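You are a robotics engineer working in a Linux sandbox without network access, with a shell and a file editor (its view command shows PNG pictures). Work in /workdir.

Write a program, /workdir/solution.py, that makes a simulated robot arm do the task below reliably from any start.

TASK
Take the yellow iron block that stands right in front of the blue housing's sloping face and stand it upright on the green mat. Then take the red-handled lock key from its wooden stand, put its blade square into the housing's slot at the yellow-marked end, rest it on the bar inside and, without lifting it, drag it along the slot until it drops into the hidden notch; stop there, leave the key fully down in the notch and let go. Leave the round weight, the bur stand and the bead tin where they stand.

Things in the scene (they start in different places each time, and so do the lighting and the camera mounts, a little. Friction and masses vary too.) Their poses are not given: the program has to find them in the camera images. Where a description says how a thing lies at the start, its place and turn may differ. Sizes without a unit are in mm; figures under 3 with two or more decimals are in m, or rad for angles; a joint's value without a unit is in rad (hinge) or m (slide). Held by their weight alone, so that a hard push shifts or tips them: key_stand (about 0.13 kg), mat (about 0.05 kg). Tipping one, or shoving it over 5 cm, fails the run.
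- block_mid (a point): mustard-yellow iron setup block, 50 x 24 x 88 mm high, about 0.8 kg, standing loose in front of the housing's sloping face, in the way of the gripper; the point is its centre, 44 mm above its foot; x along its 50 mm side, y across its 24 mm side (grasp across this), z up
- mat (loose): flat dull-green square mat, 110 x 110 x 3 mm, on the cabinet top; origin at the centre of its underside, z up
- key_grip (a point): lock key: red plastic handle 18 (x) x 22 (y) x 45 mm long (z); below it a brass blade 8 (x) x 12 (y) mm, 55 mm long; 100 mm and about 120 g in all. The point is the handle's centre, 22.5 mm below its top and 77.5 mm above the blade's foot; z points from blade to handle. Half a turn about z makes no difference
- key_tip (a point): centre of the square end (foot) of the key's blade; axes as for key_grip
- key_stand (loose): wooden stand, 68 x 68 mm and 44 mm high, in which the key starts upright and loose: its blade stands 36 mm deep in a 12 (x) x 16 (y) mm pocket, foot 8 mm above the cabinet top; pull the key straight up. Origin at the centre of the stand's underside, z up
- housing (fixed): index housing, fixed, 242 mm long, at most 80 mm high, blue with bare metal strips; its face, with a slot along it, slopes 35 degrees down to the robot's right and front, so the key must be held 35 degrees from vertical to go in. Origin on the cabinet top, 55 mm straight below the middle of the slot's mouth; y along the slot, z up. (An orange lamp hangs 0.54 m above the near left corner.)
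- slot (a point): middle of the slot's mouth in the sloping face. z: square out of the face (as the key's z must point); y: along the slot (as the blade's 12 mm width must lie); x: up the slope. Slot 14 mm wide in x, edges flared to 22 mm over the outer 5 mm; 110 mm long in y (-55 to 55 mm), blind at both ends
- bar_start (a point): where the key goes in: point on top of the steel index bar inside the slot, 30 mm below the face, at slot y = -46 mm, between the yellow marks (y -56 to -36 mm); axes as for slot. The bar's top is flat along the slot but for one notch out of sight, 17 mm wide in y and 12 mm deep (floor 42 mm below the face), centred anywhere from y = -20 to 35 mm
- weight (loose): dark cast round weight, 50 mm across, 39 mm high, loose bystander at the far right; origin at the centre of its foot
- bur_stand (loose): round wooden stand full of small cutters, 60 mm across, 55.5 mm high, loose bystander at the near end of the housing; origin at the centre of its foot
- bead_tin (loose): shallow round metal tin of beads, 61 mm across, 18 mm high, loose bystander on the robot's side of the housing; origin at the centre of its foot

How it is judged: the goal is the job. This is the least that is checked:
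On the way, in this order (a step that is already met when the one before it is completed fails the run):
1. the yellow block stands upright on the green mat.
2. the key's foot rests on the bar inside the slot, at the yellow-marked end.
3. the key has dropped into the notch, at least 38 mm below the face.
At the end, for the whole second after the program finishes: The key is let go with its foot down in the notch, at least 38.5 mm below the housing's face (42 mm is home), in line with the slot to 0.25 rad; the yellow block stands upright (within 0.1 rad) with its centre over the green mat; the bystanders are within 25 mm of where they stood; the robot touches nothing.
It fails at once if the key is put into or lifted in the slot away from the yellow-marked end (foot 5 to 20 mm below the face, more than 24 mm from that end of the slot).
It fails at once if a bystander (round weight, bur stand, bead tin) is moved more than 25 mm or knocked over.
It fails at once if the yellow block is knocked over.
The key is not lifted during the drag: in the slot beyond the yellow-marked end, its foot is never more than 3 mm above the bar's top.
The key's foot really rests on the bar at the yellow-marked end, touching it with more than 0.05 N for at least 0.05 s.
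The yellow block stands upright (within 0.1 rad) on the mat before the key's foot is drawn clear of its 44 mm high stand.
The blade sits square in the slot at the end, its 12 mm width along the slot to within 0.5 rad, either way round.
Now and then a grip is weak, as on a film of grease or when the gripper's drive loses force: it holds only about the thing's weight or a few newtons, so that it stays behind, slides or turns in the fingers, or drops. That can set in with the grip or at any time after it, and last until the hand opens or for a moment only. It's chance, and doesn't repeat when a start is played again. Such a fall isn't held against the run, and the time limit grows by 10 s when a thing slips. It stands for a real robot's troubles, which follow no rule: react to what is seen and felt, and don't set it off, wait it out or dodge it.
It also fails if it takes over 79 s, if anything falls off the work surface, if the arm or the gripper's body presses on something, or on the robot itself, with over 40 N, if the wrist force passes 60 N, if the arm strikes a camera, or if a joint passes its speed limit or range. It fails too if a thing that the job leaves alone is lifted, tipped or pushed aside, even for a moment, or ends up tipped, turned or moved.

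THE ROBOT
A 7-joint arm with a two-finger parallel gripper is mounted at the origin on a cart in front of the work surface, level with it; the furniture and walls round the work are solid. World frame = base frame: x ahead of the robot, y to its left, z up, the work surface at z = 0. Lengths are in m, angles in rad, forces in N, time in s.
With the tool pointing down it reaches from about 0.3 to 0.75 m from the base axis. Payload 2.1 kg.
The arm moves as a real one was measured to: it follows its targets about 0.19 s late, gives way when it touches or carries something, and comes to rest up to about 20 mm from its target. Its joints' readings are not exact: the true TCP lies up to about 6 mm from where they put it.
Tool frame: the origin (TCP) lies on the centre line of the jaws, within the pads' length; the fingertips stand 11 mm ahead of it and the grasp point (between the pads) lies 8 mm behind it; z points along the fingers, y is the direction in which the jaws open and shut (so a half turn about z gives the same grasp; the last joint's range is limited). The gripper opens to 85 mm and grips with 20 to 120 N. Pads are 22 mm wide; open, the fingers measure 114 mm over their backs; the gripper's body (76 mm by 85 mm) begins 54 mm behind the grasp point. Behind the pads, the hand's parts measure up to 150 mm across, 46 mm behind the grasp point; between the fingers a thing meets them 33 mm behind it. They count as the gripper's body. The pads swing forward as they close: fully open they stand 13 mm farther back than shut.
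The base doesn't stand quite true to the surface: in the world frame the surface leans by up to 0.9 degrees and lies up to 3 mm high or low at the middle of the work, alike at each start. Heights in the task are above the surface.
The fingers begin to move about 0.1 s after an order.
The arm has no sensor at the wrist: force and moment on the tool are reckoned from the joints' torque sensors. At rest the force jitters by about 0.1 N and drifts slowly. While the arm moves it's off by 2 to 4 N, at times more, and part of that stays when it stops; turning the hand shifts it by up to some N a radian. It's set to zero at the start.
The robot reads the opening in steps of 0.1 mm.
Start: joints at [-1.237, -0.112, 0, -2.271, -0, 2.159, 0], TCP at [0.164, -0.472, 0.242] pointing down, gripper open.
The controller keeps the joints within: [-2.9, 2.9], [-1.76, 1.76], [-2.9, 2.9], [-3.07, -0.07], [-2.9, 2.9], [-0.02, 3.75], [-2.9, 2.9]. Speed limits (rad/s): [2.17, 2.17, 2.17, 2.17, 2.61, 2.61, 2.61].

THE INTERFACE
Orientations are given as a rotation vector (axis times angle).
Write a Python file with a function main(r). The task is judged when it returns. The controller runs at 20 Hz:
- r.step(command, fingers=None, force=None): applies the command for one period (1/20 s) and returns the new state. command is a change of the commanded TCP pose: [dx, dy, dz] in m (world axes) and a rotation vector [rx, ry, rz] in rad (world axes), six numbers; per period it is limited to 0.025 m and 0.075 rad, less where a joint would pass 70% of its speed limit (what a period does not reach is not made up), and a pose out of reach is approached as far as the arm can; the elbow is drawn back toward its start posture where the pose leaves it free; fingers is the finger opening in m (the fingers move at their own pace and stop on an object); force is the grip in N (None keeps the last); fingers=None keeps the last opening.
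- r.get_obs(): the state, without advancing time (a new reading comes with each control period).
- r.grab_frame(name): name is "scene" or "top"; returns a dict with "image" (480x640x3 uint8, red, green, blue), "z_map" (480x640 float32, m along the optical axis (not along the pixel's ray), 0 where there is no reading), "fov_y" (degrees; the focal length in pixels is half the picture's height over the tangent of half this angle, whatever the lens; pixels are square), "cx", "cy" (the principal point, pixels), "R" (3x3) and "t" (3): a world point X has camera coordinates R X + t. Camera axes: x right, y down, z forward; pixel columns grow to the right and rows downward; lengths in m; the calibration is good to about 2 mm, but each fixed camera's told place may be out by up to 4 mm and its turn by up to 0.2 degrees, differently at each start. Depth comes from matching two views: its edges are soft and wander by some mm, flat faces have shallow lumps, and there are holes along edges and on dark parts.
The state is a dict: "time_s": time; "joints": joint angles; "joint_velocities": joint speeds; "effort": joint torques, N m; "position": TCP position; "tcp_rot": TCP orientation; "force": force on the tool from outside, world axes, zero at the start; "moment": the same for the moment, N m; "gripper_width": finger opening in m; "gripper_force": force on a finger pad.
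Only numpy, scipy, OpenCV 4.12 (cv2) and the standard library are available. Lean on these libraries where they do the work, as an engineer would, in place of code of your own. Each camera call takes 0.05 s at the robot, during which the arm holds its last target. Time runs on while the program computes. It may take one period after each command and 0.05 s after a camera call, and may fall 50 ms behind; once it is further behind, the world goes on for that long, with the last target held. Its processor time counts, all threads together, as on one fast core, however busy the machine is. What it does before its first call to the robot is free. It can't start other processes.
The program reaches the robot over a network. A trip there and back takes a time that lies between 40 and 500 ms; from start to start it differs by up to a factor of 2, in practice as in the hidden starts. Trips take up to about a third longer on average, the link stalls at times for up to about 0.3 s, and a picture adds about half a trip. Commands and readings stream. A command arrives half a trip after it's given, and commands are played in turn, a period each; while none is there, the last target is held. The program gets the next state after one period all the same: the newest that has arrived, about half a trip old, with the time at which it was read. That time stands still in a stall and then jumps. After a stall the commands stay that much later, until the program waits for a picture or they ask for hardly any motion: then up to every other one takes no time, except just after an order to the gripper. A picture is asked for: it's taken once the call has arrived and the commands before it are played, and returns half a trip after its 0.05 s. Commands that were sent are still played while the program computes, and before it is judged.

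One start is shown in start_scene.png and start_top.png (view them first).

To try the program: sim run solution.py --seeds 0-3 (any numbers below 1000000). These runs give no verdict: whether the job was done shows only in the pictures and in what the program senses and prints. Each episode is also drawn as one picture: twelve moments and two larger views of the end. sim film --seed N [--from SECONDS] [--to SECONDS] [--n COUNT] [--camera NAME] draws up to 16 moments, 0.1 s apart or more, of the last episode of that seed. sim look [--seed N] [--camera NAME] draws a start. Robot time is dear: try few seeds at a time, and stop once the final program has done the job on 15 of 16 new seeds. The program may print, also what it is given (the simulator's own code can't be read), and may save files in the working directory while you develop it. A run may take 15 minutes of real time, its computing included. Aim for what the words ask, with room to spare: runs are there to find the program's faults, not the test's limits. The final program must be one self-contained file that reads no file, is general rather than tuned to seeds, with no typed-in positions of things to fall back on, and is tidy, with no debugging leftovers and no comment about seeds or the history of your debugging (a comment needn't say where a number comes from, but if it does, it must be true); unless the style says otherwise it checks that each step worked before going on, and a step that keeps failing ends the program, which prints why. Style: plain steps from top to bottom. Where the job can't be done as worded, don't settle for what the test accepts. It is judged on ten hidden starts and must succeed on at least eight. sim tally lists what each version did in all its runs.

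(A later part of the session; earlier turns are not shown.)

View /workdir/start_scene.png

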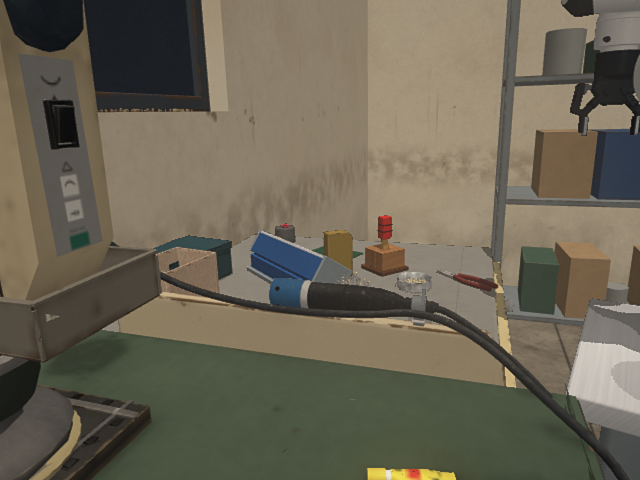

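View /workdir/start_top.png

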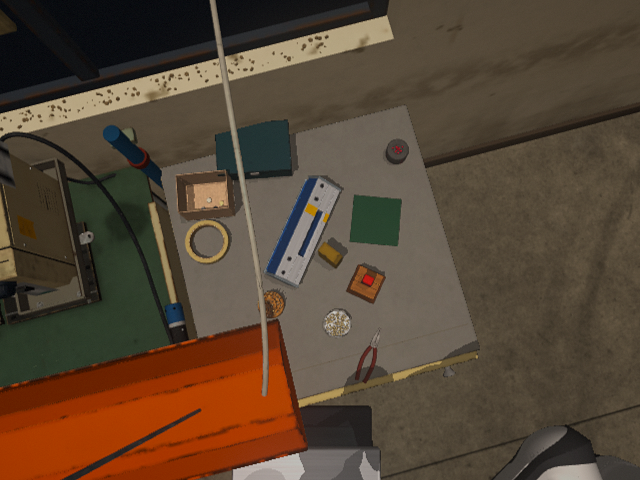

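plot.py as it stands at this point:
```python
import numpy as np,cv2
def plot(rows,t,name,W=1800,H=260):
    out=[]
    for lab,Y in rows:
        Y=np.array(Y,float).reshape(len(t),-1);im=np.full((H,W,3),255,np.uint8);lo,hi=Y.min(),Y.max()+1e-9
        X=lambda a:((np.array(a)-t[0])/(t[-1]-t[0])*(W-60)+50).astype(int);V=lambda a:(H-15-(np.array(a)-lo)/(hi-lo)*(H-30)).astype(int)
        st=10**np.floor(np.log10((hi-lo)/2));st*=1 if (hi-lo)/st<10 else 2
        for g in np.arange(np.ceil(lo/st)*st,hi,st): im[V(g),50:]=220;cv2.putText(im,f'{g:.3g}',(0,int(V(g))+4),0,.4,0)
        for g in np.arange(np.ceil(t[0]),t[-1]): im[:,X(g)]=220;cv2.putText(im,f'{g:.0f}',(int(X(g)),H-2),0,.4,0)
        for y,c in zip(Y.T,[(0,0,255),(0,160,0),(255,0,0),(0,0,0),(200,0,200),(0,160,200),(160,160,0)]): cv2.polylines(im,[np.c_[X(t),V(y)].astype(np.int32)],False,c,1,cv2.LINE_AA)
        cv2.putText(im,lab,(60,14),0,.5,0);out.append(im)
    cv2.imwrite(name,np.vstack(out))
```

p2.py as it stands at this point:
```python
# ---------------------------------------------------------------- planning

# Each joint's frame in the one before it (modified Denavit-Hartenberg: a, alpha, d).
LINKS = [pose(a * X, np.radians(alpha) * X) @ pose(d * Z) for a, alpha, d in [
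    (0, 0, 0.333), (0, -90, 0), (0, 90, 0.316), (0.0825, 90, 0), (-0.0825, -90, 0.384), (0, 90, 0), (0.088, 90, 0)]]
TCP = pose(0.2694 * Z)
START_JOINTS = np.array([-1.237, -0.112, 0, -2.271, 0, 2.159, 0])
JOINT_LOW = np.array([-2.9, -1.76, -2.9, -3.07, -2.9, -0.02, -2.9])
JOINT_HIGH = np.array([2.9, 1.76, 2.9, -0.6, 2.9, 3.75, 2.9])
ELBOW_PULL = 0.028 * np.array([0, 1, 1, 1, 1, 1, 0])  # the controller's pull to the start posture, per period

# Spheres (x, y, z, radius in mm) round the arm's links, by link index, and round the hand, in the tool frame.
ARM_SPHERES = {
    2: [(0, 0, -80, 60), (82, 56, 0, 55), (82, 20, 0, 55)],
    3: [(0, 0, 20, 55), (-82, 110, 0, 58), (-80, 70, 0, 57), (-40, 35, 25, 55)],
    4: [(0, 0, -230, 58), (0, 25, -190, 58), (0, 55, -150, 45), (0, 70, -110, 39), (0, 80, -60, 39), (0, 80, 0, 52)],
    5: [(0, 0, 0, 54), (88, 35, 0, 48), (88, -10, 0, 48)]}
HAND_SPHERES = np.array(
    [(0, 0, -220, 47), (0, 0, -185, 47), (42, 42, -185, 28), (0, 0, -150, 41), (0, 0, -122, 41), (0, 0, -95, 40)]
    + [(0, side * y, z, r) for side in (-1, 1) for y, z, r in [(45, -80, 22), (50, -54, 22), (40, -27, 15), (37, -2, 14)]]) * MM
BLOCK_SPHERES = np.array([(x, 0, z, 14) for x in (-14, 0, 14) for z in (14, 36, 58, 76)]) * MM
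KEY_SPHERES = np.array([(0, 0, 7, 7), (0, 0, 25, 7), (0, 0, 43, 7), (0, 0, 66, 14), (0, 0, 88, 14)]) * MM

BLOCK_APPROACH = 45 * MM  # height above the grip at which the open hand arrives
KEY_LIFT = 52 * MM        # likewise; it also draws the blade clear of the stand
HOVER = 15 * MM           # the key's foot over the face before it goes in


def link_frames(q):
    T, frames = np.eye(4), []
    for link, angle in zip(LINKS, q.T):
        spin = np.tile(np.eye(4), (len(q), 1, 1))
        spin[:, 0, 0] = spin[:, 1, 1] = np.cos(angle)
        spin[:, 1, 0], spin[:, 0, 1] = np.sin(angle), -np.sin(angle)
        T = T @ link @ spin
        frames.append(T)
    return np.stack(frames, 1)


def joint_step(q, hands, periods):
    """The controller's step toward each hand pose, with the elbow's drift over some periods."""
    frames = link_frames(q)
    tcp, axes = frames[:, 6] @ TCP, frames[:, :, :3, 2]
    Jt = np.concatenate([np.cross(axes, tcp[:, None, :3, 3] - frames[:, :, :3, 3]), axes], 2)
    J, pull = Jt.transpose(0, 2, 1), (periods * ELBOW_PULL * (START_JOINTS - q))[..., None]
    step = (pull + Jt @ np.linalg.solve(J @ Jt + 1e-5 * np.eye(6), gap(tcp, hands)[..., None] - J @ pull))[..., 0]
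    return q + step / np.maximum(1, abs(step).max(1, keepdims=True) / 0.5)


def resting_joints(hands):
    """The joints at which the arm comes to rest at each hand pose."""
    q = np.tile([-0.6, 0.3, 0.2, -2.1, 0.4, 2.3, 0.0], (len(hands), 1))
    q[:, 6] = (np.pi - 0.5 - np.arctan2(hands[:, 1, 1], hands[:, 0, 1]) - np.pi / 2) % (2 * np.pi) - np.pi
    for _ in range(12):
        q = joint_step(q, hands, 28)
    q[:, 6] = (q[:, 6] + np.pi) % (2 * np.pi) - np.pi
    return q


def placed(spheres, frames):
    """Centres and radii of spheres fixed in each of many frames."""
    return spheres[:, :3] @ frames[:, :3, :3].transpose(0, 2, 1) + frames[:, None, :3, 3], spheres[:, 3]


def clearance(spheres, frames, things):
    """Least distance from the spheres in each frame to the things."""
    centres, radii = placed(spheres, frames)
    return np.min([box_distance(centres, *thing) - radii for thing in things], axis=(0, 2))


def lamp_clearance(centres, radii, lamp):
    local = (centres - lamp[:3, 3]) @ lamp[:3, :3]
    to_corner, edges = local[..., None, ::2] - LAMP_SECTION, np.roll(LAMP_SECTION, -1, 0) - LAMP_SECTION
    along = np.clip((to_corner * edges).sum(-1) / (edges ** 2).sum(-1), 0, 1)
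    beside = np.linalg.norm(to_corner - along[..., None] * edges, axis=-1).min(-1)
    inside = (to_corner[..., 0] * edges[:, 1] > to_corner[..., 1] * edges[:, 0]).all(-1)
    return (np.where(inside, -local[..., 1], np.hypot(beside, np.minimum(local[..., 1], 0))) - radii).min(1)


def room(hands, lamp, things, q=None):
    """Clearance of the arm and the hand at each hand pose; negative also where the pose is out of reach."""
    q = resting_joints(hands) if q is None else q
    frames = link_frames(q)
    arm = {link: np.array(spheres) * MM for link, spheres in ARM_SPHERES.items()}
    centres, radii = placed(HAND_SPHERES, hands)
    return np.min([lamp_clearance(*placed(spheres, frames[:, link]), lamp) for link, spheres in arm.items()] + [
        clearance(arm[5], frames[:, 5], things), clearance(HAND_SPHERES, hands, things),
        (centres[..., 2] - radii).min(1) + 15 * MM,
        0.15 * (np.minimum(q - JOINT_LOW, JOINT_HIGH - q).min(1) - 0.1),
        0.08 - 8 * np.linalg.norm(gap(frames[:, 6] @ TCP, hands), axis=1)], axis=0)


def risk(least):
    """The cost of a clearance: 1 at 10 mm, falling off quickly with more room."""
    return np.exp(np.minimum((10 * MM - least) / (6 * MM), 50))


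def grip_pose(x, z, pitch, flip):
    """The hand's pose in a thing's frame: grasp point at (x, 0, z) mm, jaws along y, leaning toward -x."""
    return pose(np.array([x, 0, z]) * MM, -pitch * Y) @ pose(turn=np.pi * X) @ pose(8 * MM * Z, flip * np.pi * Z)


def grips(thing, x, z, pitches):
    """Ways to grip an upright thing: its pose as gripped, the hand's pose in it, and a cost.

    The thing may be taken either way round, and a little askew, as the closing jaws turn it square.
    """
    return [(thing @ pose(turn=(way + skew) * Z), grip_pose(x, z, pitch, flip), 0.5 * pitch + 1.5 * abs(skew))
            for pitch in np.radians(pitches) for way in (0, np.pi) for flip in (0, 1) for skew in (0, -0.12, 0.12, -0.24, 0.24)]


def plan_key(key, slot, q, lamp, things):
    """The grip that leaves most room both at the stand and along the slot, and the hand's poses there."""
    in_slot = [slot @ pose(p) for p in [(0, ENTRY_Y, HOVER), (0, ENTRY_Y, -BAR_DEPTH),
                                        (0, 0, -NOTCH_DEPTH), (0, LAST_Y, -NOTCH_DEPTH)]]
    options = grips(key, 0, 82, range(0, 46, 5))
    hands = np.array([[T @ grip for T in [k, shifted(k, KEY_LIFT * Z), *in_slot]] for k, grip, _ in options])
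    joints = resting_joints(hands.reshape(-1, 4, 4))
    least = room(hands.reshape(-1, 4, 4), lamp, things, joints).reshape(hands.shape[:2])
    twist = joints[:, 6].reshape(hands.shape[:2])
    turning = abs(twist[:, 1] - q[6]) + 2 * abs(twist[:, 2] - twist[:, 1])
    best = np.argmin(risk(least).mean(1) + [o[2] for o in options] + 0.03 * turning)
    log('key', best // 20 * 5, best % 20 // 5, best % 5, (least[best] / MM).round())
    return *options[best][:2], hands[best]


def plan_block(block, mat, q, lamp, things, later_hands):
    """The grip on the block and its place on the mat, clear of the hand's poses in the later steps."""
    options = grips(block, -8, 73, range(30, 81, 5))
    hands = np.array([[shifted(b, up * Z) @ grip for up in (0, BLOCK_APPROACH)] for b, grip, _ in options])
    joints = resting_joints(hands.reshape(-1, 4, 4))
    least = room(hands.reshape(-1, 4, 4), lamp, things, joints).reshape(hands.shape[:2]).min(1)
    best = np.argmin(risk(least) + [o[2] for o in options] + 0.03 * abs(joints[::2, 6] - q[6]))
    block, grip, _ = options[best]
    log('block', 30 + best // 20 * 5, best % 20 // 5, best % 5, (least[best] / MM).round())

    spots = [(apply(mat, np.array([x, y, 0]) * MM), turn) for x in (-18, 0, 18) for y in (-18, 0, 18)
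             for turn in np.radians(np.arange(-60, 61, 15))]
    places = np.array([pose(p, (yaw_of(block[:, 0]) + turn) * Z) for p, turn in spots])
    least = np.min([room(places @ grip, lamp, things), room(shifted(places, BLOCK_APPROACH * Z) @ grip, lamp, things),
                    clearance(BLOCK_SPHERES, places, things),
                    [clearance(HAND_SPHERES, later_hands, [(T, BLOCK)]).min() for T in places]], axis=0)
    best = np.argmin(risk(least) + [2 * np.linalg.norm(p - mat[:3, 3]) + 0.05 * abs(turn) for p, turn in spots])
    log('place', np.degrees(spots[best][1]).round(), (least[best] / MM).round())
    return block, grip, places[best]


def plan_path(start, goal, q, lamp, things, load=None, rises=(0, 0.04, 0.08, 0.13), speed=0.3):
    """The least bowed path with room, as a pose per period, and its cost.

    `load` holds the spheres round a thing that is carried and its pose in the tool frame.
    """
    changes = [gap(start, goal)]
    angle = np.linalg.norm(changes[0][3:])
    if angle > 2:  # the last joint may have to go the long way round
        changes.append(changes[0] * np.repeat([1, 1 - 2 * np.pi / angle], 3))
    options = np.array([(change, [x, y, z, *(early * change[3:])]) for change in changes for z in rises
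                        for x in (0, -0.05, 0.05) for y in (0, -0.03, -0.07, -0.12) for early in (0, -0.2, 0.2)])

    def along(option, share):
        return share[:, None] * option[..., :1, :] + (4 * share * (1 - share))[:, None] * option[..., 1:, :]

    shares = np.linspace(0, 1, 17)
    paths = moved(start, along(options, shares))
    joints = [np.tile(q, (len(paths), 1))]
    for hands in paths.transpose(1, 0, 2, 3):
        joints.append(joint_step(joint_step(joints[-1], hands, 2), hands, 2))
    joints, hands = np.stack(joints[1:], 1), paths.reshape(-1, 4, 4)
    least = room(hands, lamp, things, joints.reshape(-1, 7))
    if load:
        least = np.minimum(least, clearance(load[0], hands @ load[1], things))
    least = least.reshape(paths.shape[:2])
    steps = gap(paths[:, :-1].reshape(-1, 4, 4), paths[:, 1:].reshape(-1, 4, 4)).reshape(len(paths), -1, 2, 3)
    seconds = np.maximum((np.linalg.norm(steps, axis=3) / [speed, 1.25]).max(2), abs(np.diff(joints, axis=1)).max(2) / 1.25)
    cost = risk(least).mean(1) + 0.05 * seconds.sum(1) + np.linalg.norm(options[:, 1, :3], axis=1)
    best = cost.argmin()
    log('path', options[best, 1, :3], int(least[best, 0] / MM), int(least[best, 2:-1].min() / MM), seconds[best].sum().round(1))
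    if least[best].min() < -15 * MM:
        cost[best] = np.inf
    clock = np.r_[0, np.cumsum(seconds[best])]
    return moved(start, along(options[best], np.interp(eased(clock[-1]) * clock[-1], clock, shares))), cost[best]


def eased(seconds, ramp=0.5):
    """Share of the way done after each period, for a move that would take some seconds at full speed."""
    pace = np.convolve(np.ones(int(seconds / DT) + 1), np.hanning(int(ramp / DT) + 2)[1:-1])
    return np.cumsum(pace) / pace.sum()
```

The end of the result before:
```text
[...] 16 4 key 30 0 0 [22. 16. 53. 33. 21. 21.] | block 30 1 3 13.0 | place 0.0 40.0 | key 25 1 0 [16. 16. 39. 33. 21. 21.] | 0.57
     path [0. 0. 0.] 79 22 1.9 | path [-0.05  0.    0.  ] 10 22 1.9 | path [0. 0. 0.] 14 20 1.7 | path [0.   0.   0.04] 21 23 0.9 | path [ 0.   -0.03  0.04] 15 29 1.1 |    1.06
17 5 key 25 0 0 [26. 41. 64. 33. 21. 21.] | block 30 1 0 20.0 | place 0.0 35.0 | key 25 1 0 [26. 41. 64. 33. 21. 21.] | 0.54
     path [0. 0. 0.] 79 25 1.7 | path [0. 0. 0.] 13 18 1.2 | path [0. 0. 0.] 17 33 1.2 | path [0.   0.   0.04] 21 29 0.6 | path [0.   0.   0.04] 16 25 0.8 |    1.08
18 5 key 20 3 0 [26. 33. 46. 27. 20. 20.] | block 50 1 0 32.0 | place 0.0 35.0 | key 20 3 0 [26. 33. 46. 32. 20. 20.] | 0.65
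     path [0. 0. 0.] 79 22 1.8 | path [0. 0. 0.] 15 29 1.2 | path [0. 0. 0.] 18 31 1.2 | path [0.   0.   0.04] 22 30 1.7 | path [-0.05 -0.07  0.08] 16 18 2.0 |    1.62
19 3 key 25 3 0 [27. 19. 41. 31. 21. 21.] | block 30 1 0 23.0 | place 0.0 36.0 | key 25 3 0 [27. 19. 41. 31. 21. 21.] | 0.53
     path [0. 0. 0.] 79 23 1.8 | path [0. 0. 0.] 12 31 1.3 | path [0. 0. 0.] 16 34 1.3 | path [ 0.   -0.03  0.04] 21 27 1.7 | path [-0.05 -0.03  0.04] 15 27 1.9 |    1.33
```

```bash
cd /workdir; python - <<'E'
s=open('p2.py').read()
s=s.replace("def grips(thing, x, z, pitches):","def grips(thing, x, z, pitches, most_skew):")
s=s.replace("for flip in (0, 1) for skew in (0, -0.12, 0.12, -0.24, 0.24)]","for flip in (0, 1)\n            for skew in np.linspace(-most_skew, most_skew, 5)]")
s=s.replace("range(0, 46, 5))","range(0, 46, 5), 0.24)").replace("range(30, 81, 5))","range(30, 81, 5), 0.4)")
open('p2.py','w').write(s)
E
cat > p3.py <<'E'
# ---------------------------------------------------------------- moving

OPEN = 60 * MM
GRIP_FORCE = 100.0
LAG = 5  # periods from an order to its reading


class Arm:
    """Leads the hand along poses, and trims out the error that friction and loads leave."""

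    def __init__(self, robot):
        self.robot = robot
        self.read(robot.get_obs())
        self.aim, self.sent = self.hand, self.hand
        self.aims = [self.hand] * (LAG + 1)
        self.forces = [self.state["force"]] * 6
        self.trim = np.zeros(6)

    def read(self, state):
        self.state, self.q, self.width = state, np.asarray(state["joints"]), state["gripper_width"]
        self.hand = pose(state["position"], state["tcp_rot"])

    def force(self, periods=3):
        return np.mean(self.forces[-periods:], axis=0)

    def step(self, aim, give=None, **gripper):
        """One period toward a pose; along the direction `give` the arm is left to yield like a spring."""
        self.aim, self.aims = aim, self.aims[1:] + [aim]
        error = gap(self.hand, self.aims[0])
        if give is not None:
            error[:3] -= give * (give @ error[:3])
        hurry = np.linalg.norm(gap(self.aims[0], aim) / (LAG * DT) / np.repeat([0.07, 0.3], 3))
        limit = np.repeat([0.03, 0.12], 3)
        self.trim = np.clip(self.trim + 2.5 * DT * error / (1 + hurry ** 2), -limit, limit)
        command = gap(self.sent, moved(aim, self.trim))
        command /= max(1, np.linalg.norm(command[:3]) / 0.024, np.linalg.norm(command[3:]) / 0.072)
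        self.sent = moved(self.sent, command)
        self.read(self.robot.step(command, **gripper))
        self.forces = self.forces[1:] + [self.state["force"]]

    def follow(self, path, stop=lambda: False, give=None):
        """Go along a path; False if `stop` ended it early."""
        for aim in path:
            self.step(aim, give)
            if stop():
                return False
        return True

    def line(self, goal, speed=0.08, **options):
        change = gap(self.aim, goal)
        seconds = max(np.linalg.norm(change[:3]) / speed, np.linalg.norm(change[3:]) / 0.5)
        return self.follow(moved(self.aim, eased(seconds, 0.3)[:, None] * change), **options)

    def travel(self, goal, lamp, things, **options):
        path, cost = plan_path(self.aim, goal, self.q, lamp, things, **options)
        if cost == np.inf:
            raise Failed("there is no free way for the arm")
        self.follow(path)

    def wait(self, seconds, give=None):
        self.follow([self.aim] * round(seconds / DT), give=give)

    def settle(self, within=1.5 * MM, seconds=2.0):
        calm = 0
        for _ in range(round(seconds / DT)):
            self.step(self.aim)
            error = gap(self.hand, self.aim)
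            calm = calm + 1 if np.linalg.norm(error * np.repeat([1, 0.08], 3)) < within else 0
            if calm >= 3:
                break
        log('settled', (error[:3] / MM).round(1), error[3:].round(3))

    def fingers(self, opening, speed=0.15):
        """Move the fingers with the arm's target held, and return the opening at which they stop."""
        order, widths = self.width, []
        while len(widths) < 80 and (len(widths) < 8 or np.ptp(widths[-5:]) > 0.25 * MM):
            order += np.clip(opening - order, -speed * DT, speed * DT)
            self.read(self.robot.step(np.zeros(6), fingers=order, force=GRIP_FORCE))
            self.forces = self.forces[1:] + [self.state["force"]]
            widths.append(self.width)
        self.step(self.aim, fingers=opening)
        log('fingers', self.width, self.state['gripper_force'], self.force().round(1))
        return self.width

    def look(self, camera):
        return View(self.robot.grab_frame(camera))


E
cat > p4.py <<'E'
def main(r):
    arm = Arm(r)
    home = arm.hand
    top = arm.look("top");arm.look("scene")
    lamp, slot, mat, stand = find_lamp(top), find_slot(top), find_mat(top), find_stand(top)
    block, key = find_block(top, slot), stand @ KEY_IN_STAND
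    things = [(slot, HOUSING), (stand, STAND)]
    things += find_clutter(top, things + [(key, HANDLE), (block, BLOCK)])
    _, _, later = plan_key(key, slot, arm.q, lamp, things + [(mat, BLOCK)])
    around = things + [(key, HANDLE)]
    gripped, grip, place = plan_block(block, mat, arm.q, lamp, around, later)
    arm.step(arm.aim, fingers=OPEN)
    arm.travel(shifted(gripped, BLOCK_APPROACH * Z) @ grip, lamp, around + [(block, BLOCK)])
    arm.settle(4*MM)
    arm.line(gripped @ grip)
    arm.settle()
    empty = arm.force(5)
    arm.fingers(0, 0.06)
    load=(BLOCK_SPHERES, np.linalg.inv(grip))
    plans=[plan_path(shifted(gripped,h*Z)@grip,shifted(place,h*Z)@grip,arm.q,lamp,around,load,(0,),0.12)+(h,) for h in (.016,.04,.07)]
    path,_,h=min(plans,key=lambda p:p[1]+20*p[2])
    arm.line(shifted(gripped,h*Z)@grip)
    arm.settle(4*MM)
    log('weight',(arm.force()-empty).round(1))
    arm.follow(path)
    arm.settle(4*MM)
    loaded=arm.force(5)
    arm.line(shifted(place,8*MM*Z)@grip)
    arm.line(shifted(place,-20*MM*Z)@grip,0.02,stop=lambda:(arm.force()-loaded)[2]>4,give=Z)
    arm.wait(.3,Z)
    log('placed',(arm.force()-loaded).round(1),gap(place@grip,arm.hand).round(3))
    arm.fingers(OPEN)
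    arm.line(shifted(place,BLOCK_APPROACH*Z)@grip)
    arm.look('scene');arm.look('top')
    things+=[(place,BLOCK)]
    gripped, grip, hands = plan_key(key, slot, arm.q, lamp, things)
    arm.travel(hands[1],lamp,things+[(key,HANDLE)])
    arm.settle(4*MM)
    arm.line(hands[0]);arm.settle()
    arm.fingers(0,.06)
    arm.line(hands[1]);arm.wait(.3)
    arm.look('scene');arm.look('top')
    arm.travel(hands[2],lamp,things,load=(KEY_SPHERES,np.linalg.inv(grip)))
    arm.settle()
    arm.look('scene');arm.look('top')
    note(slot=slot,grip=grip,key=key,place=place,block=block)
E
cat > dev.py <<'E'

import pickle as _pk, hashlib as _h
_D={'steps':[],'frames':[],'notes':{}};_main=main;_R=[None]
def note(**k):_D['notes'].update(k)
def log(*a):print('%.1f'%_R[0].get_obs()['time_s'],*a)
class _Rec:
    def __init__(s,r):s.r=r
    def get_obs(s):return s.r.get_obs()
    def step(s,c,**k):
        import sys
        o=s.r.step(c,**k);a=sys._getframe(1).f_locals.get('self');_D['steps'].append((a.aim,a.trim.copy(),o));return o
    def grab_frame(s,n):
        f=s.r.grab_frame(n);_D['frames'].append((n,f,s.r.get_obs()));return f
def main(r):
    _R[0]=r
    try:_main(_Rec(r))
    finally:
        name=_h.md5(_D['frames'][0][1]['R'].tobytes()).hexdigest()[:4];print('LOG',name);_pk.dump(_D,open(f'data/run_{name}.pkl','wb'))
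E
cat p1.py p2.py p3.py p4.py dev.py > try.py; sim run try.py --seeds 0-1
cat > pl.py <<'E'
import sys,pickle;from plot import *;exec(open('p1.py').read())
D=pickle.load(open(f'data/run_{sys.argv[1]}.pkl','rb'));S=D['steps'];t=np.array([s[2]['time_s'] for s in S]);A=np.array([s[0] for s in S]);H=np.array([pose(s[2]['position'],s[2]['tcp_rot']) for s in S])
e=gap(A[np.maximum(np.arange(len(A))-4,0)],H);m=(t>=float(sys.argv[2]))&(t<=float(sys.argv[3]));F=np.array([s[2]['force'] for s in S]);tr=np.array([s[1] for s in S]);P=H[:,:3,3]
if len(sys.argv)>4:
    sl=D['notes']['slot'];R=sl[:3,:3];F=F@R;e[:,:3]=e[:,:3]@R;tr[:,:3]=tr[:,:3]@R;P=(np.linalg.inv(sl)@H@np.linalg.inv(D['notes']['grip']))[:,:3,3]
plot([('pos',P[m]*1000),('err',np.clip(e[m,:3]*1000,-12,12)),('rot err',np.clip(e[m,3:],-.06,.06)),('trim',tr[m,:3]*1000),('F',F[m]),('w,gf',np.array([[s[2]['gripper_width']*1000,s[2]['gripper_force']] for s in S])[m])],t[m],'pics/p.png',H=230)
E
```

```text
seed 0: ran (33.09 s, 0.51 s of it while the program computed)
  peaks (forces smoothed over 0.04 s; joint_speed as a share of its limit): {'wrist_N': 11.72, 'joint_speed': 0.62}
  printed:
    0.5 key 45 1 2 [28. 55. 33. 34. 20. 10.]
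    0.5 block 80 1 2 21.0
    0.5 place 45.0 41.0
    0.6 path [0. 0. 0.] 79 27 2.1
    5.0 settled [-1.9  0.6  2.8] [ 0.001  0.004 -0.001]
    7.8 settled [ 0.2 -0.6 -3.1] [-0.007  0.01   0.   ]
    8.8 fingers 0.023430000000000003 97.65599370002747 [ 3.  -7.6  4.6]
    8.8 path [0.05 0.   0.  ] 13 -22 2.1
    8.8 path [0.05 0.   0.  ] 14 1 2.1
    8.9 path [0.05 0.   0.  ] 27 21 2.1
    10.6 settled [ 2.4  0.  -2. ] [ 0.014 -0.018 -0.001]
    10.6 weight [-1.1 -0.4 -8.8]
    14.3 settled [-0.2 -1.6 -0.6] [-0.012 -0.017 -0.002]
    16.1 placed [-0.4  2.5  6.8] [ 0.006 -0.003  0.006  0.021 -0.036 -0.006]
    16.9 fingers 0.060066 0.0 [ 1.9 -4.9  5. ]
    18.2 key 45 1 2 [28. 55. 33. 34. 20. 10.]
    18.3 path [0.   0.   0.04] 24 28 1.5
    21.6 settled [ 0.2 -1.5  1.2] [0.002 0.002 0.002]
    24.5 settled [ 0.4  0.5 -0.8] [ 0.01   0.003 -0.005]
    25.6 fingers 0.020732 97.59243607521057 [ 3.3 -9.9  4.2]
    27.3 path [ 0.   -0.07  0.04] 15 23 1.4
    31.2 settled [-10.1  17.5  18.8] [ 0.015 -0.004  0.023]
    LOG 3007
seed 1: ran (30.82 s, 0.53 s of it while the program computed)
  peaks (forces smoothed over 0.04 s; joint_speed as a share of its limit): {'wrist_N': 8.31, 'joint_speed': 0.41}
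  printed:
    0.5 key 45 3 2 [28. 28. 76. 34. 22. 21.]
    0.5 block 45 1 2 35.0
    0.5 place 0.0 49.0
    0.5 path [0. 0. 0.] 79 17 2.1
    4.8 settled [-2.1 -0.6  1.1] [-0.012 -0.006  0.002]
    7.7 settled [-3.4  0.8  1.2] [ 0.006  0.013 -0.003]
    8.7 fingers 0.023430000000000003 97.6807701587677 [-2.6 -1.9 -1.6]
    8.7 path [ 0.   -0.07  0.  ] 12 29 2.5
    8.7 path [ 0.   -0.07  0.  ] 13 30 2.5
    8.8 path [ 0.   -0.03  0.  ] 30 29 2.3
    10.1 settled [-0.6  3.  -0.8] [ 0.007 -0.004 -0.005]
    10.1 weight [ 0.1  0.6 -8.6]
    14.6 settled [ 0.1 -1.4 -0.3] [0.01  0.006 0.004]
    16.4 placed [-0.7  0.2  7.1] [ 0.     0.002 -0.     0.012 -0.     0.001]
    17.1 fingers 0.060066 0.0 [-2.7 -1.2 -4.3]
    18.4 key 45 3 2 [28. 28. 76. 34. 22. 21.]
    18.5 path [0.   0.   0.04] 21 27 1.1
    20.5 settled [-1.   3.1  0.2] [-0.001  0.002 -0.016]
    23.4 settled [ 1.7 -0.3 -1. ] [ 0.001 -0.001 -0.   ]
    24.5 fingers 0.020874 96.187344789505 [ 2.8  3.2 -2.2]
    26.0 path [-0.05  0.    0.04] 16 26 1.1
    29.2 settled [ 0.5 -0.4  0.6] [ 0.004  0.001 -0.005]
    LOG 0dd7
seed 0 drawn, picture: /workdir/pics/film_24_0.png
seed 1 drawn, picture: /workdir/pics/film_24_1.png
2 run
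```

```bash
cd /workdir; python pl.py 3007 0 40; cat > fr.py <<'E'
import sys,pickle;exec(open('p1.py').read())
rows=[]
for n in sys.argv[1:]:
    D=pickle.load(open(f'data/run_{n}.pkl','rb'));row=[]
    for name,f,o in D['frames'][-4:]:
        F=240/np.tan(np.radians(f['fov_y'])/2);c=f['R']@(o['position']-.02*Z)+f['t'];uv=c[:2]/c[2]*F+[f['cx'],f['cy']]
        row.append(cv2.resize(cv2.getRectSubPix(f['image'][...,::-1].copy(),(96,96),tuple(uv.round())),None,fx=5,fy=5,interpolation=0))
    rows.append(np.hstack(row))
cv2.imwrite('pics/v.png',np.vstack(rows))
E
python fr.py 3007 0dd7
```

View /workdir/pics/p.png

View /workdir/pics/v.png

View /workdir/pics/film_24_0.png

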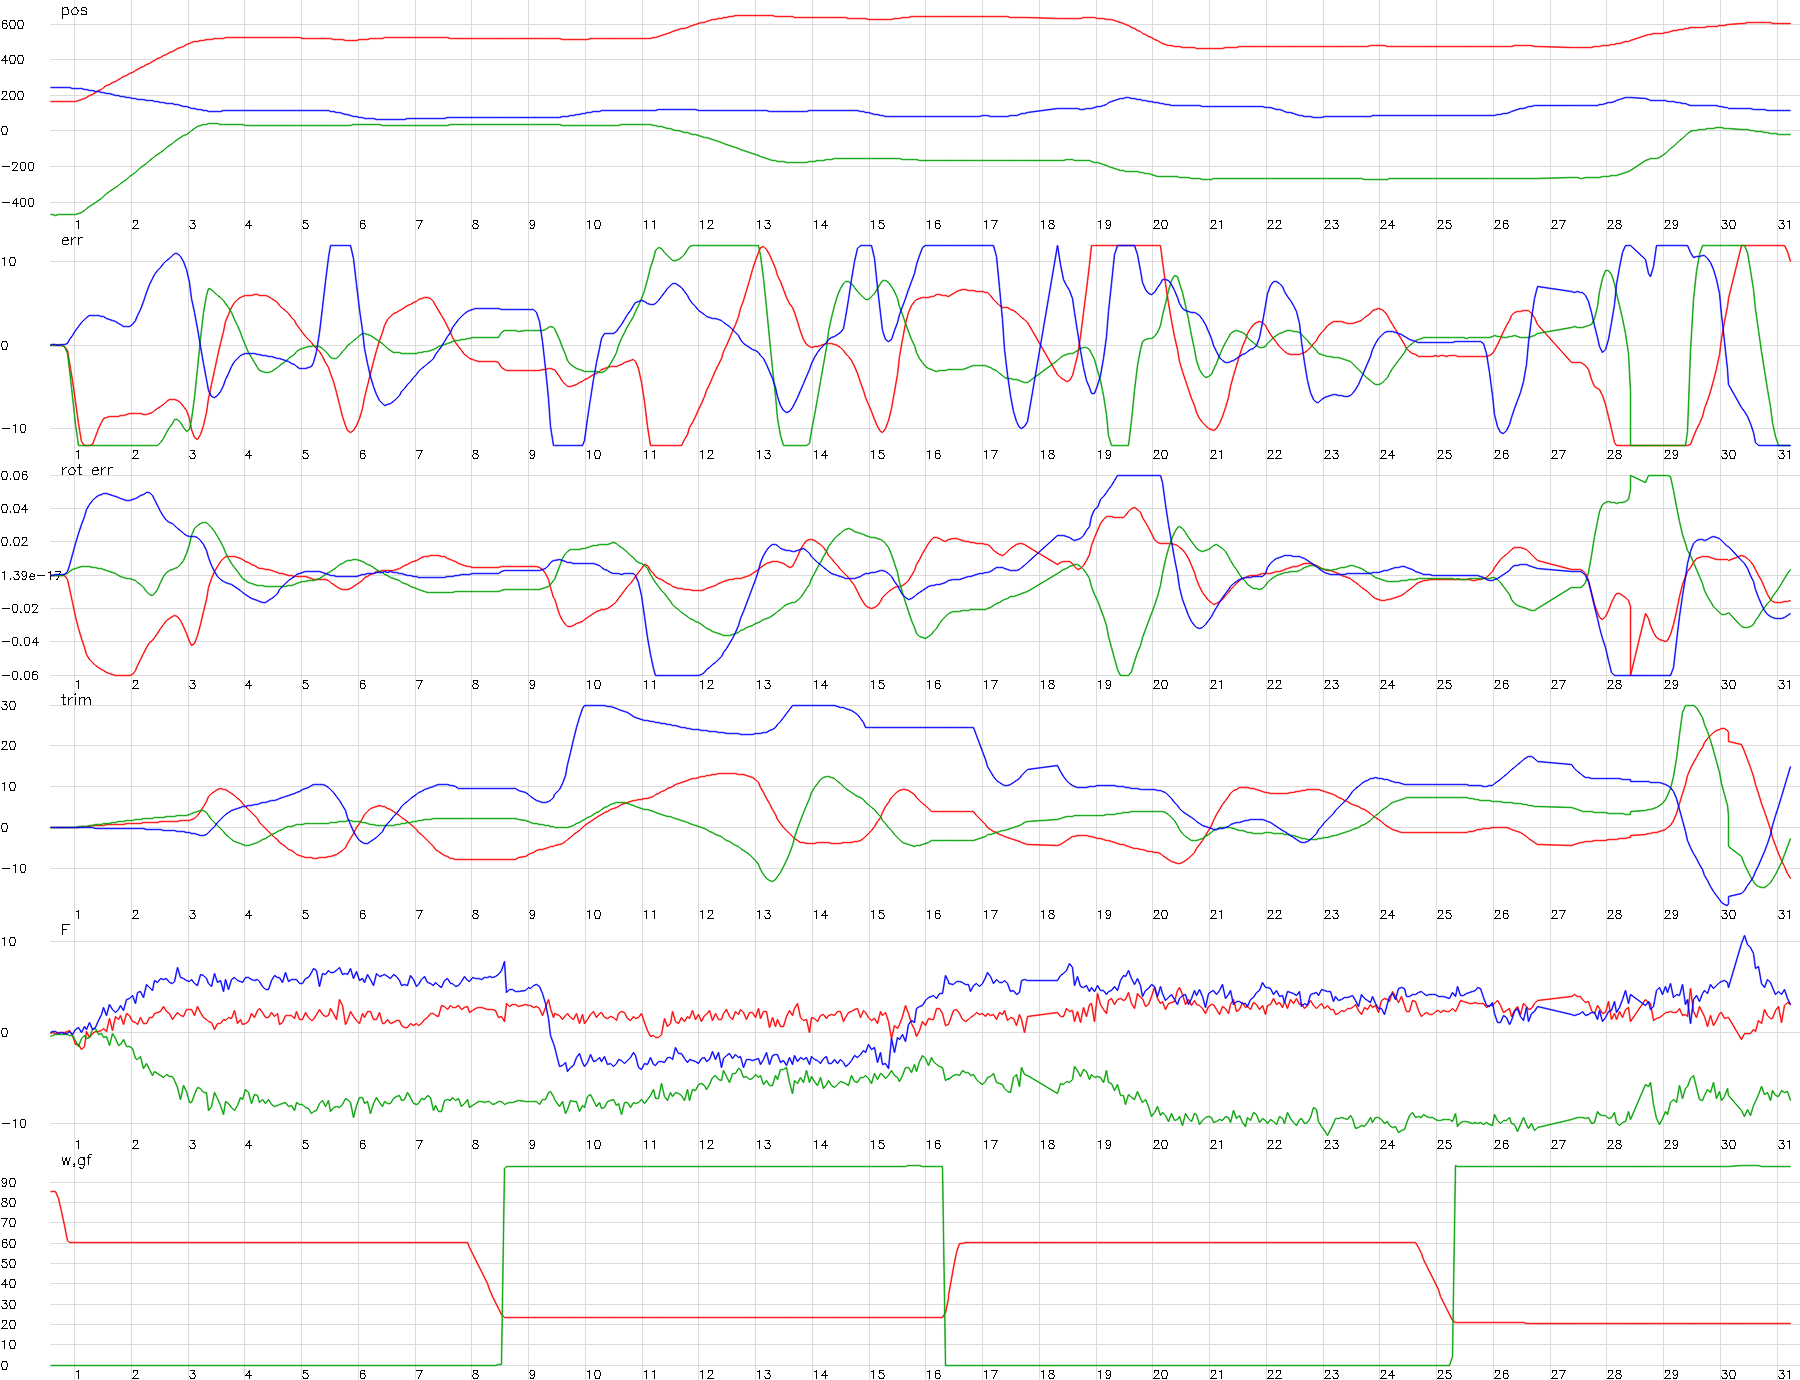

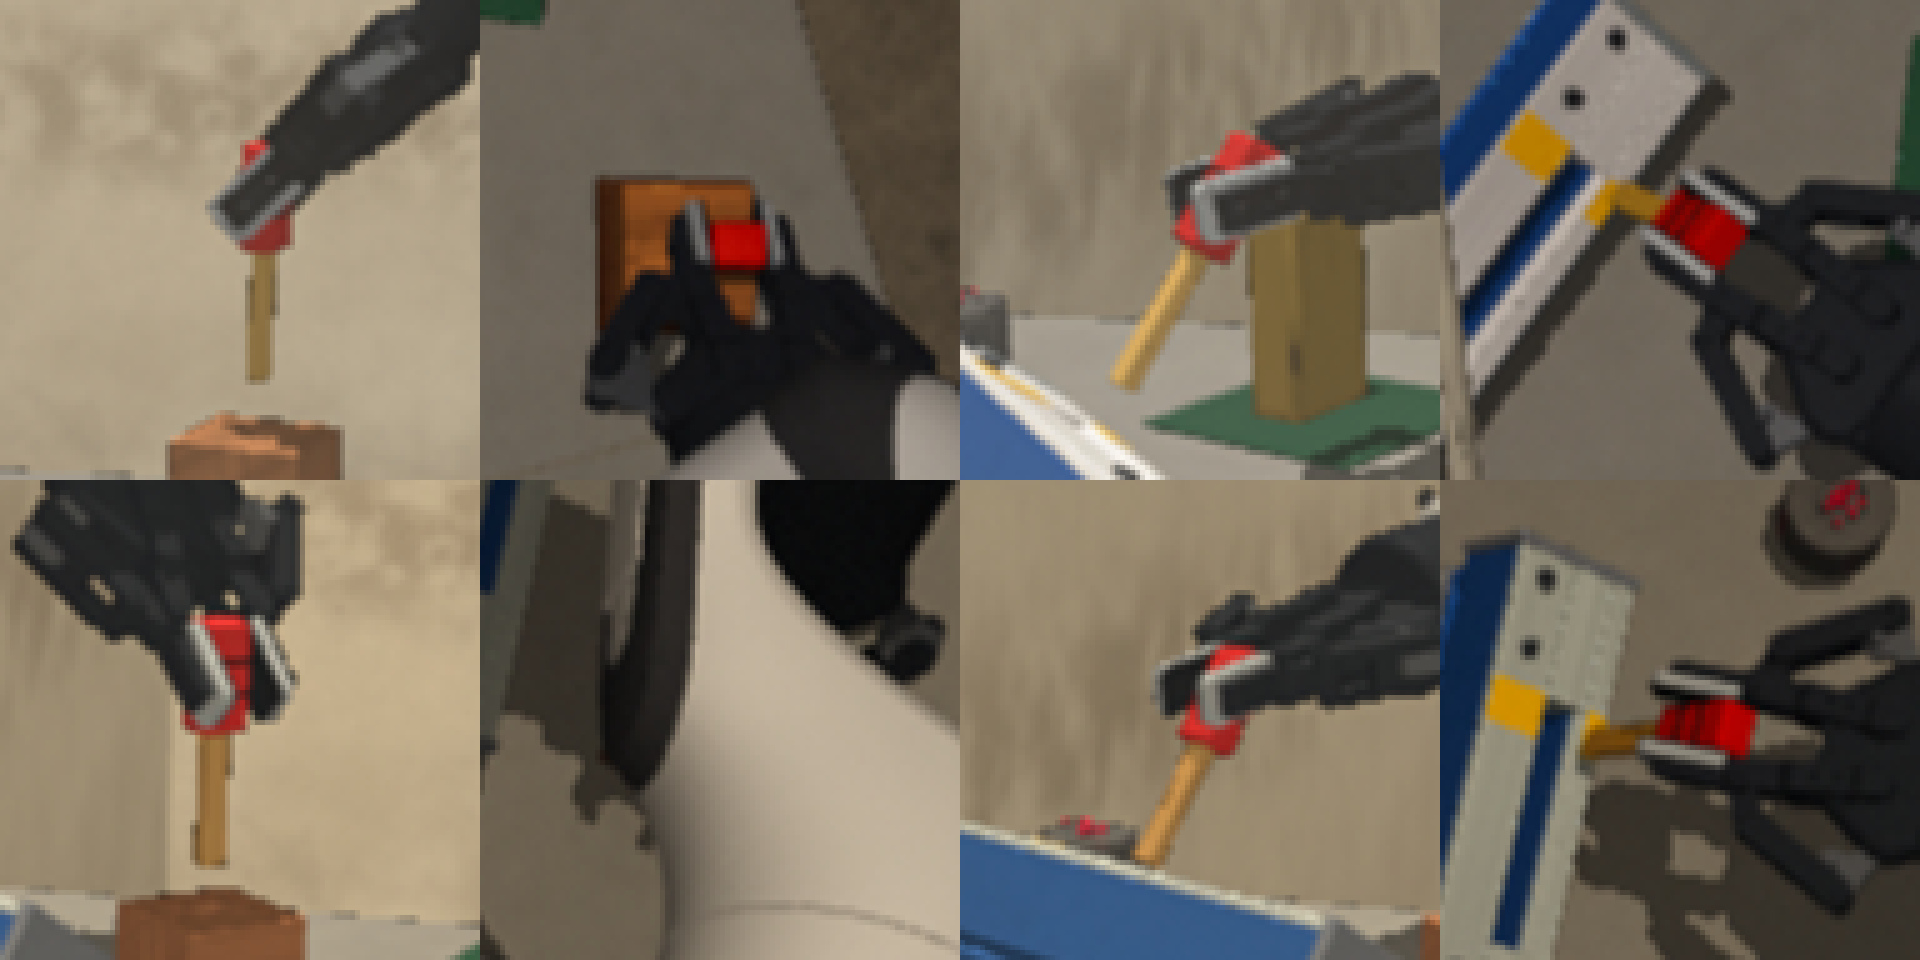

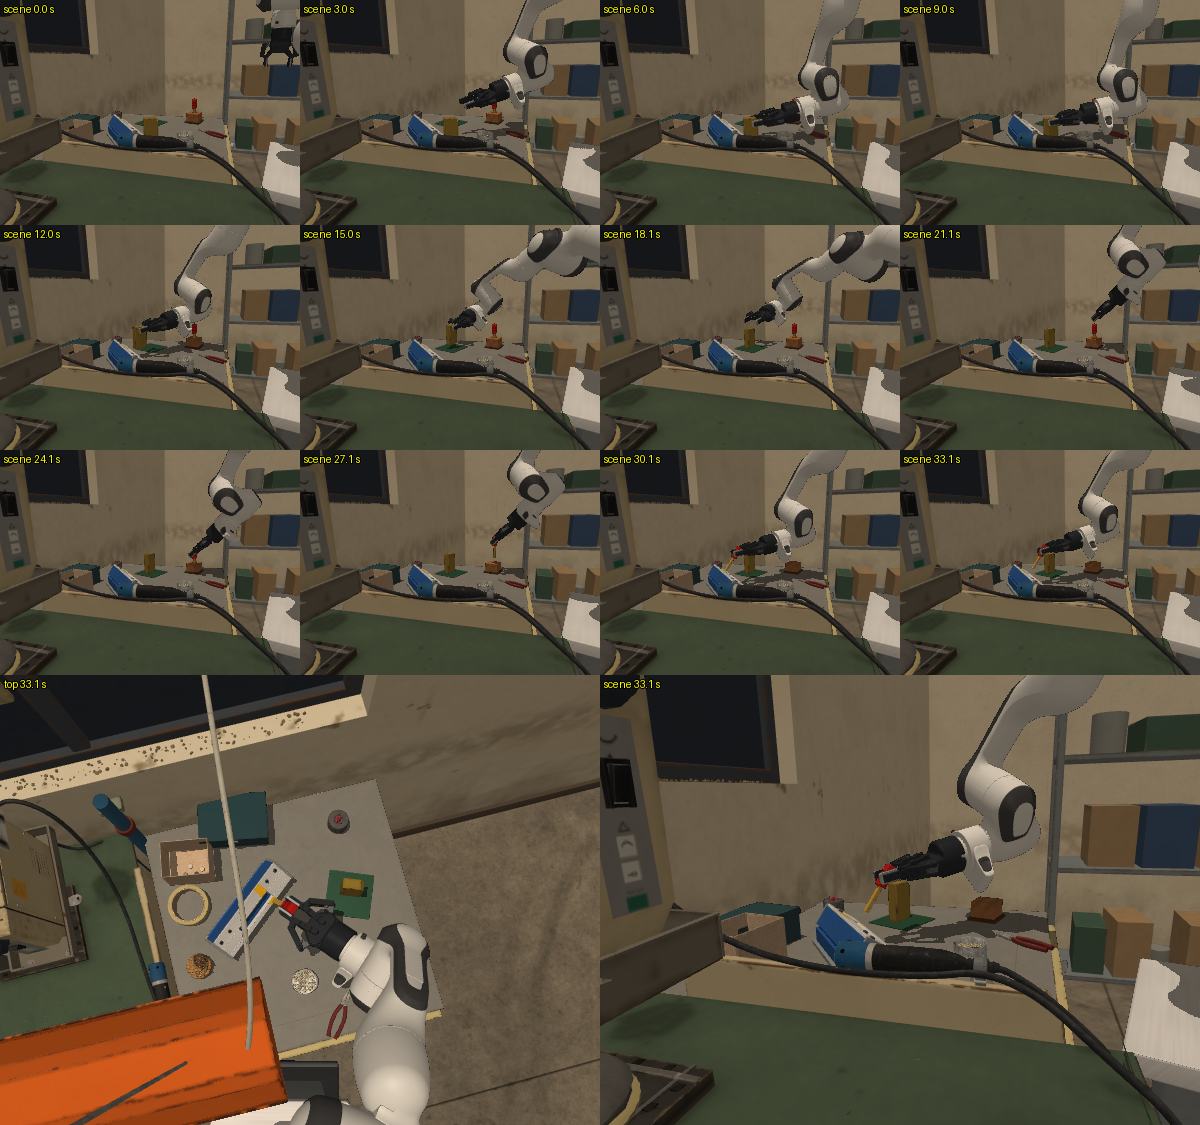

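```bash
cd /workdir; cat > ident.py <<'E'
exec(open('p1.py').read()+open('p2.py').read());import pickle;from plot import plot
L,_=pickle.load(open('dyn.pkl','rb'));sets=[([pose(l[0],l[1]) for l in L],[l[2] for l in L],(0,99))]
for n,w in(('0dd7',(0,8)),('0dd7',(17.5,29)),('3007',(0,8)),('3007',(17,25))):
    S=pickle.load(open(f'data/run_{n}.pkl','rb'))['steps'];sets.append(([moved(s[0],s[1]) for s in S],[s[2] for s in S],w))
def jac(q,off):
    F=link_frames(q);t=(F[:,6]@pose(off*Z))[:,None,:3,3];a=F[:,:,:3,2];return np.concatenate([np.cross(a,t-F[:,:,:3,3]),a],2).transpose(0,2,1)
data=[]
for C,O,w in sets:
    q=START_JOINTS[None];Q=[]
    for c in C:q=joint_step(joint_step(q,c[None],1),c[None],0);Q.append(q[0])
    t=np.array([o['time_s'] for o in O]);m=(t>w[0])&(t<w[1])
    data.append((np.array(Q),np.array([o['joints'] for o in O]),np.array([o['joint_velocities'] for o in O]),m,t))
print(np.round(np.diff(data[1][4])[:200],3))
Kq=np.array([40,30,50,25,35,25,10.]);Dq=np.array([4,6,5,5,3,2,1.])
def tau(p,i,off):
    Q,q,v,m,t=data[i];n=np.arange(len(Q));Qd=np.stack([np.interp(n-p[4+i],n,Q[:,j]) for j in range(7)],1)
    J=jac(q,off);Jt=J.transpose(0,2,1);e=Qd-q
    return (Kq*e-Dq*v+(Jt@(np.repeat(p[:2],3)[:,None]*(J@e[...,None])-np.repeat(p[2:4],3)[:,None]*(J@v[...,None])))[...,0])[m],v[m]
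def res(p,off):
    T,V=map(np.vstack,zip(*[tau(p,i,off) for i in range(5)]));return ((T-p[9:16]*np.sign(V)-p[16:23]-p[23:30]*V)*(abs(V)>.015)).ravel()
for off in(.107,.2694):
    f=least_squares(res,np.r_[400,15,37,2,[2.]*5,[.5]*7,[0]*14],args=(off,),loss='soft_l1',f_scale=.2,x_scale='jac');print(off,f.cost,f.x[:9].round(2),f.x[9:].reshape(3,7).round(2),sep='\n')
    if off==.107:P=f.x
im=np.full((900,1750,3),255,np.uint8)
for i in range(5):
    T,V=tau(P,i,.107)
    for j in range(7):
        for a,b in zip(V[:,j],T[:,j]):cv2.circle(im,(int(125+250*j+np.clip(a*600,-120,120)),int(450-b*100)),1,[(0,0,0),(0,0,255),(0,0,255),(255,0,0),(255,0,0)][i],-1)
im[50::100]=200;cv2.imwrite('pics/p.png',im)
E
python ident.py
```

View /workdir/pics/p.png

```text
[0.05  0.058 0.05  0.042 0.05  0.058 0.042 0.05  0.05  0.05  0.058 0.042
 0.058 0.042 0.05  0.058 0.05  0.05  0.05  0.05  0.042 0.058 0.05  0.042
 0.058 0.05  0.05  0.042 0.058 0.042 0.05  0.058 0.05  0.042 0.05  0.05
 0.05  0.058 0.05  0.05  0.05  0.042 0.058 0.05  0.05  0.042 0.05  0.058
 0.05  0.05  0.05  0.05  0.05  0.05  0.05  0.042 0.05  0.05  0.05  0.05
 0.058 0.05  0.05  0.05  0.05  0.042 0.058 0.05  0.05  0.05  0.05  0.042
 0.058 0.05  0.042 0.05  0.058 0.05  0.042 0.05  0.058 0.05  0.042 0.058
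 0.05  0.05  0.042 0.058 0.05  0.042 0.058 0.05  0.05  0.05  0.05  0.042
 0.058 0.042 0.058 0.05  0.042 0.058 0.05  0.05  0.042 0.05  0.058 0.042
 0.05  0.058 0.05  0.042 0.05  0.058 0.05  0.042 0.05  0.058 0.05  0.042
 0.05  0.058 0.05  0.05  0.05  0.042 0.058 0.05  0.05  0.042 0.058 0.042
 0.05  0.058 0.05  0.05  0.05  0.05  0.05  0.042 0.058 0.05  0.042 0.05
 0.05  0.058 0.042 0.058 0.042 0.05  0.05  0.05  0.058 0.05  0.042 0.05
 0.058 0.042 0.05  0.058 0.042 0.058 0.042 0.117 0.058 0.05  0.05  0.05
 0.042 0.058 0.05  0.05  0.042 0.05  0.058 0.042 0.058 0.042 0.05  0.058
 0.05  0.05  0.05  0.042 0.058 0.05  0.05  0.05  0.05  0.05  0.05  0.042
 0.058 0.05  0.05  0.042 0.058 0.042 0.05  0.05 ]
0.107
162.49757928633622
[26.57  2.16 -5.63 -0.03  4.5   4.24  4.38  4.43  4.61]
[[ 0.36  0.6   0.27  0.56  0.7   0.64  0.29]
 [-0.44 -0.34  0.65 -0.09  0.11 -0.15  0.04]
 [-0.86 -2.31 -2.84 -2.02 -2.2  -1.18 -0.72]]
0.2694
167.61553389964845
[16.42  0.39 -3.57 -0.22  4.67  4.38  4.59  4.6   4.73]
[[ 0.41  0.56  0.29  0.55  0.7   0.61  0.26]
 [-0.42 -0.33  0.64 -0.07  0.12 -0.14  0.04]
 [-2.33 -2.93 -4.23 -2.16 -2.36 -1.15 -0.69]]
```

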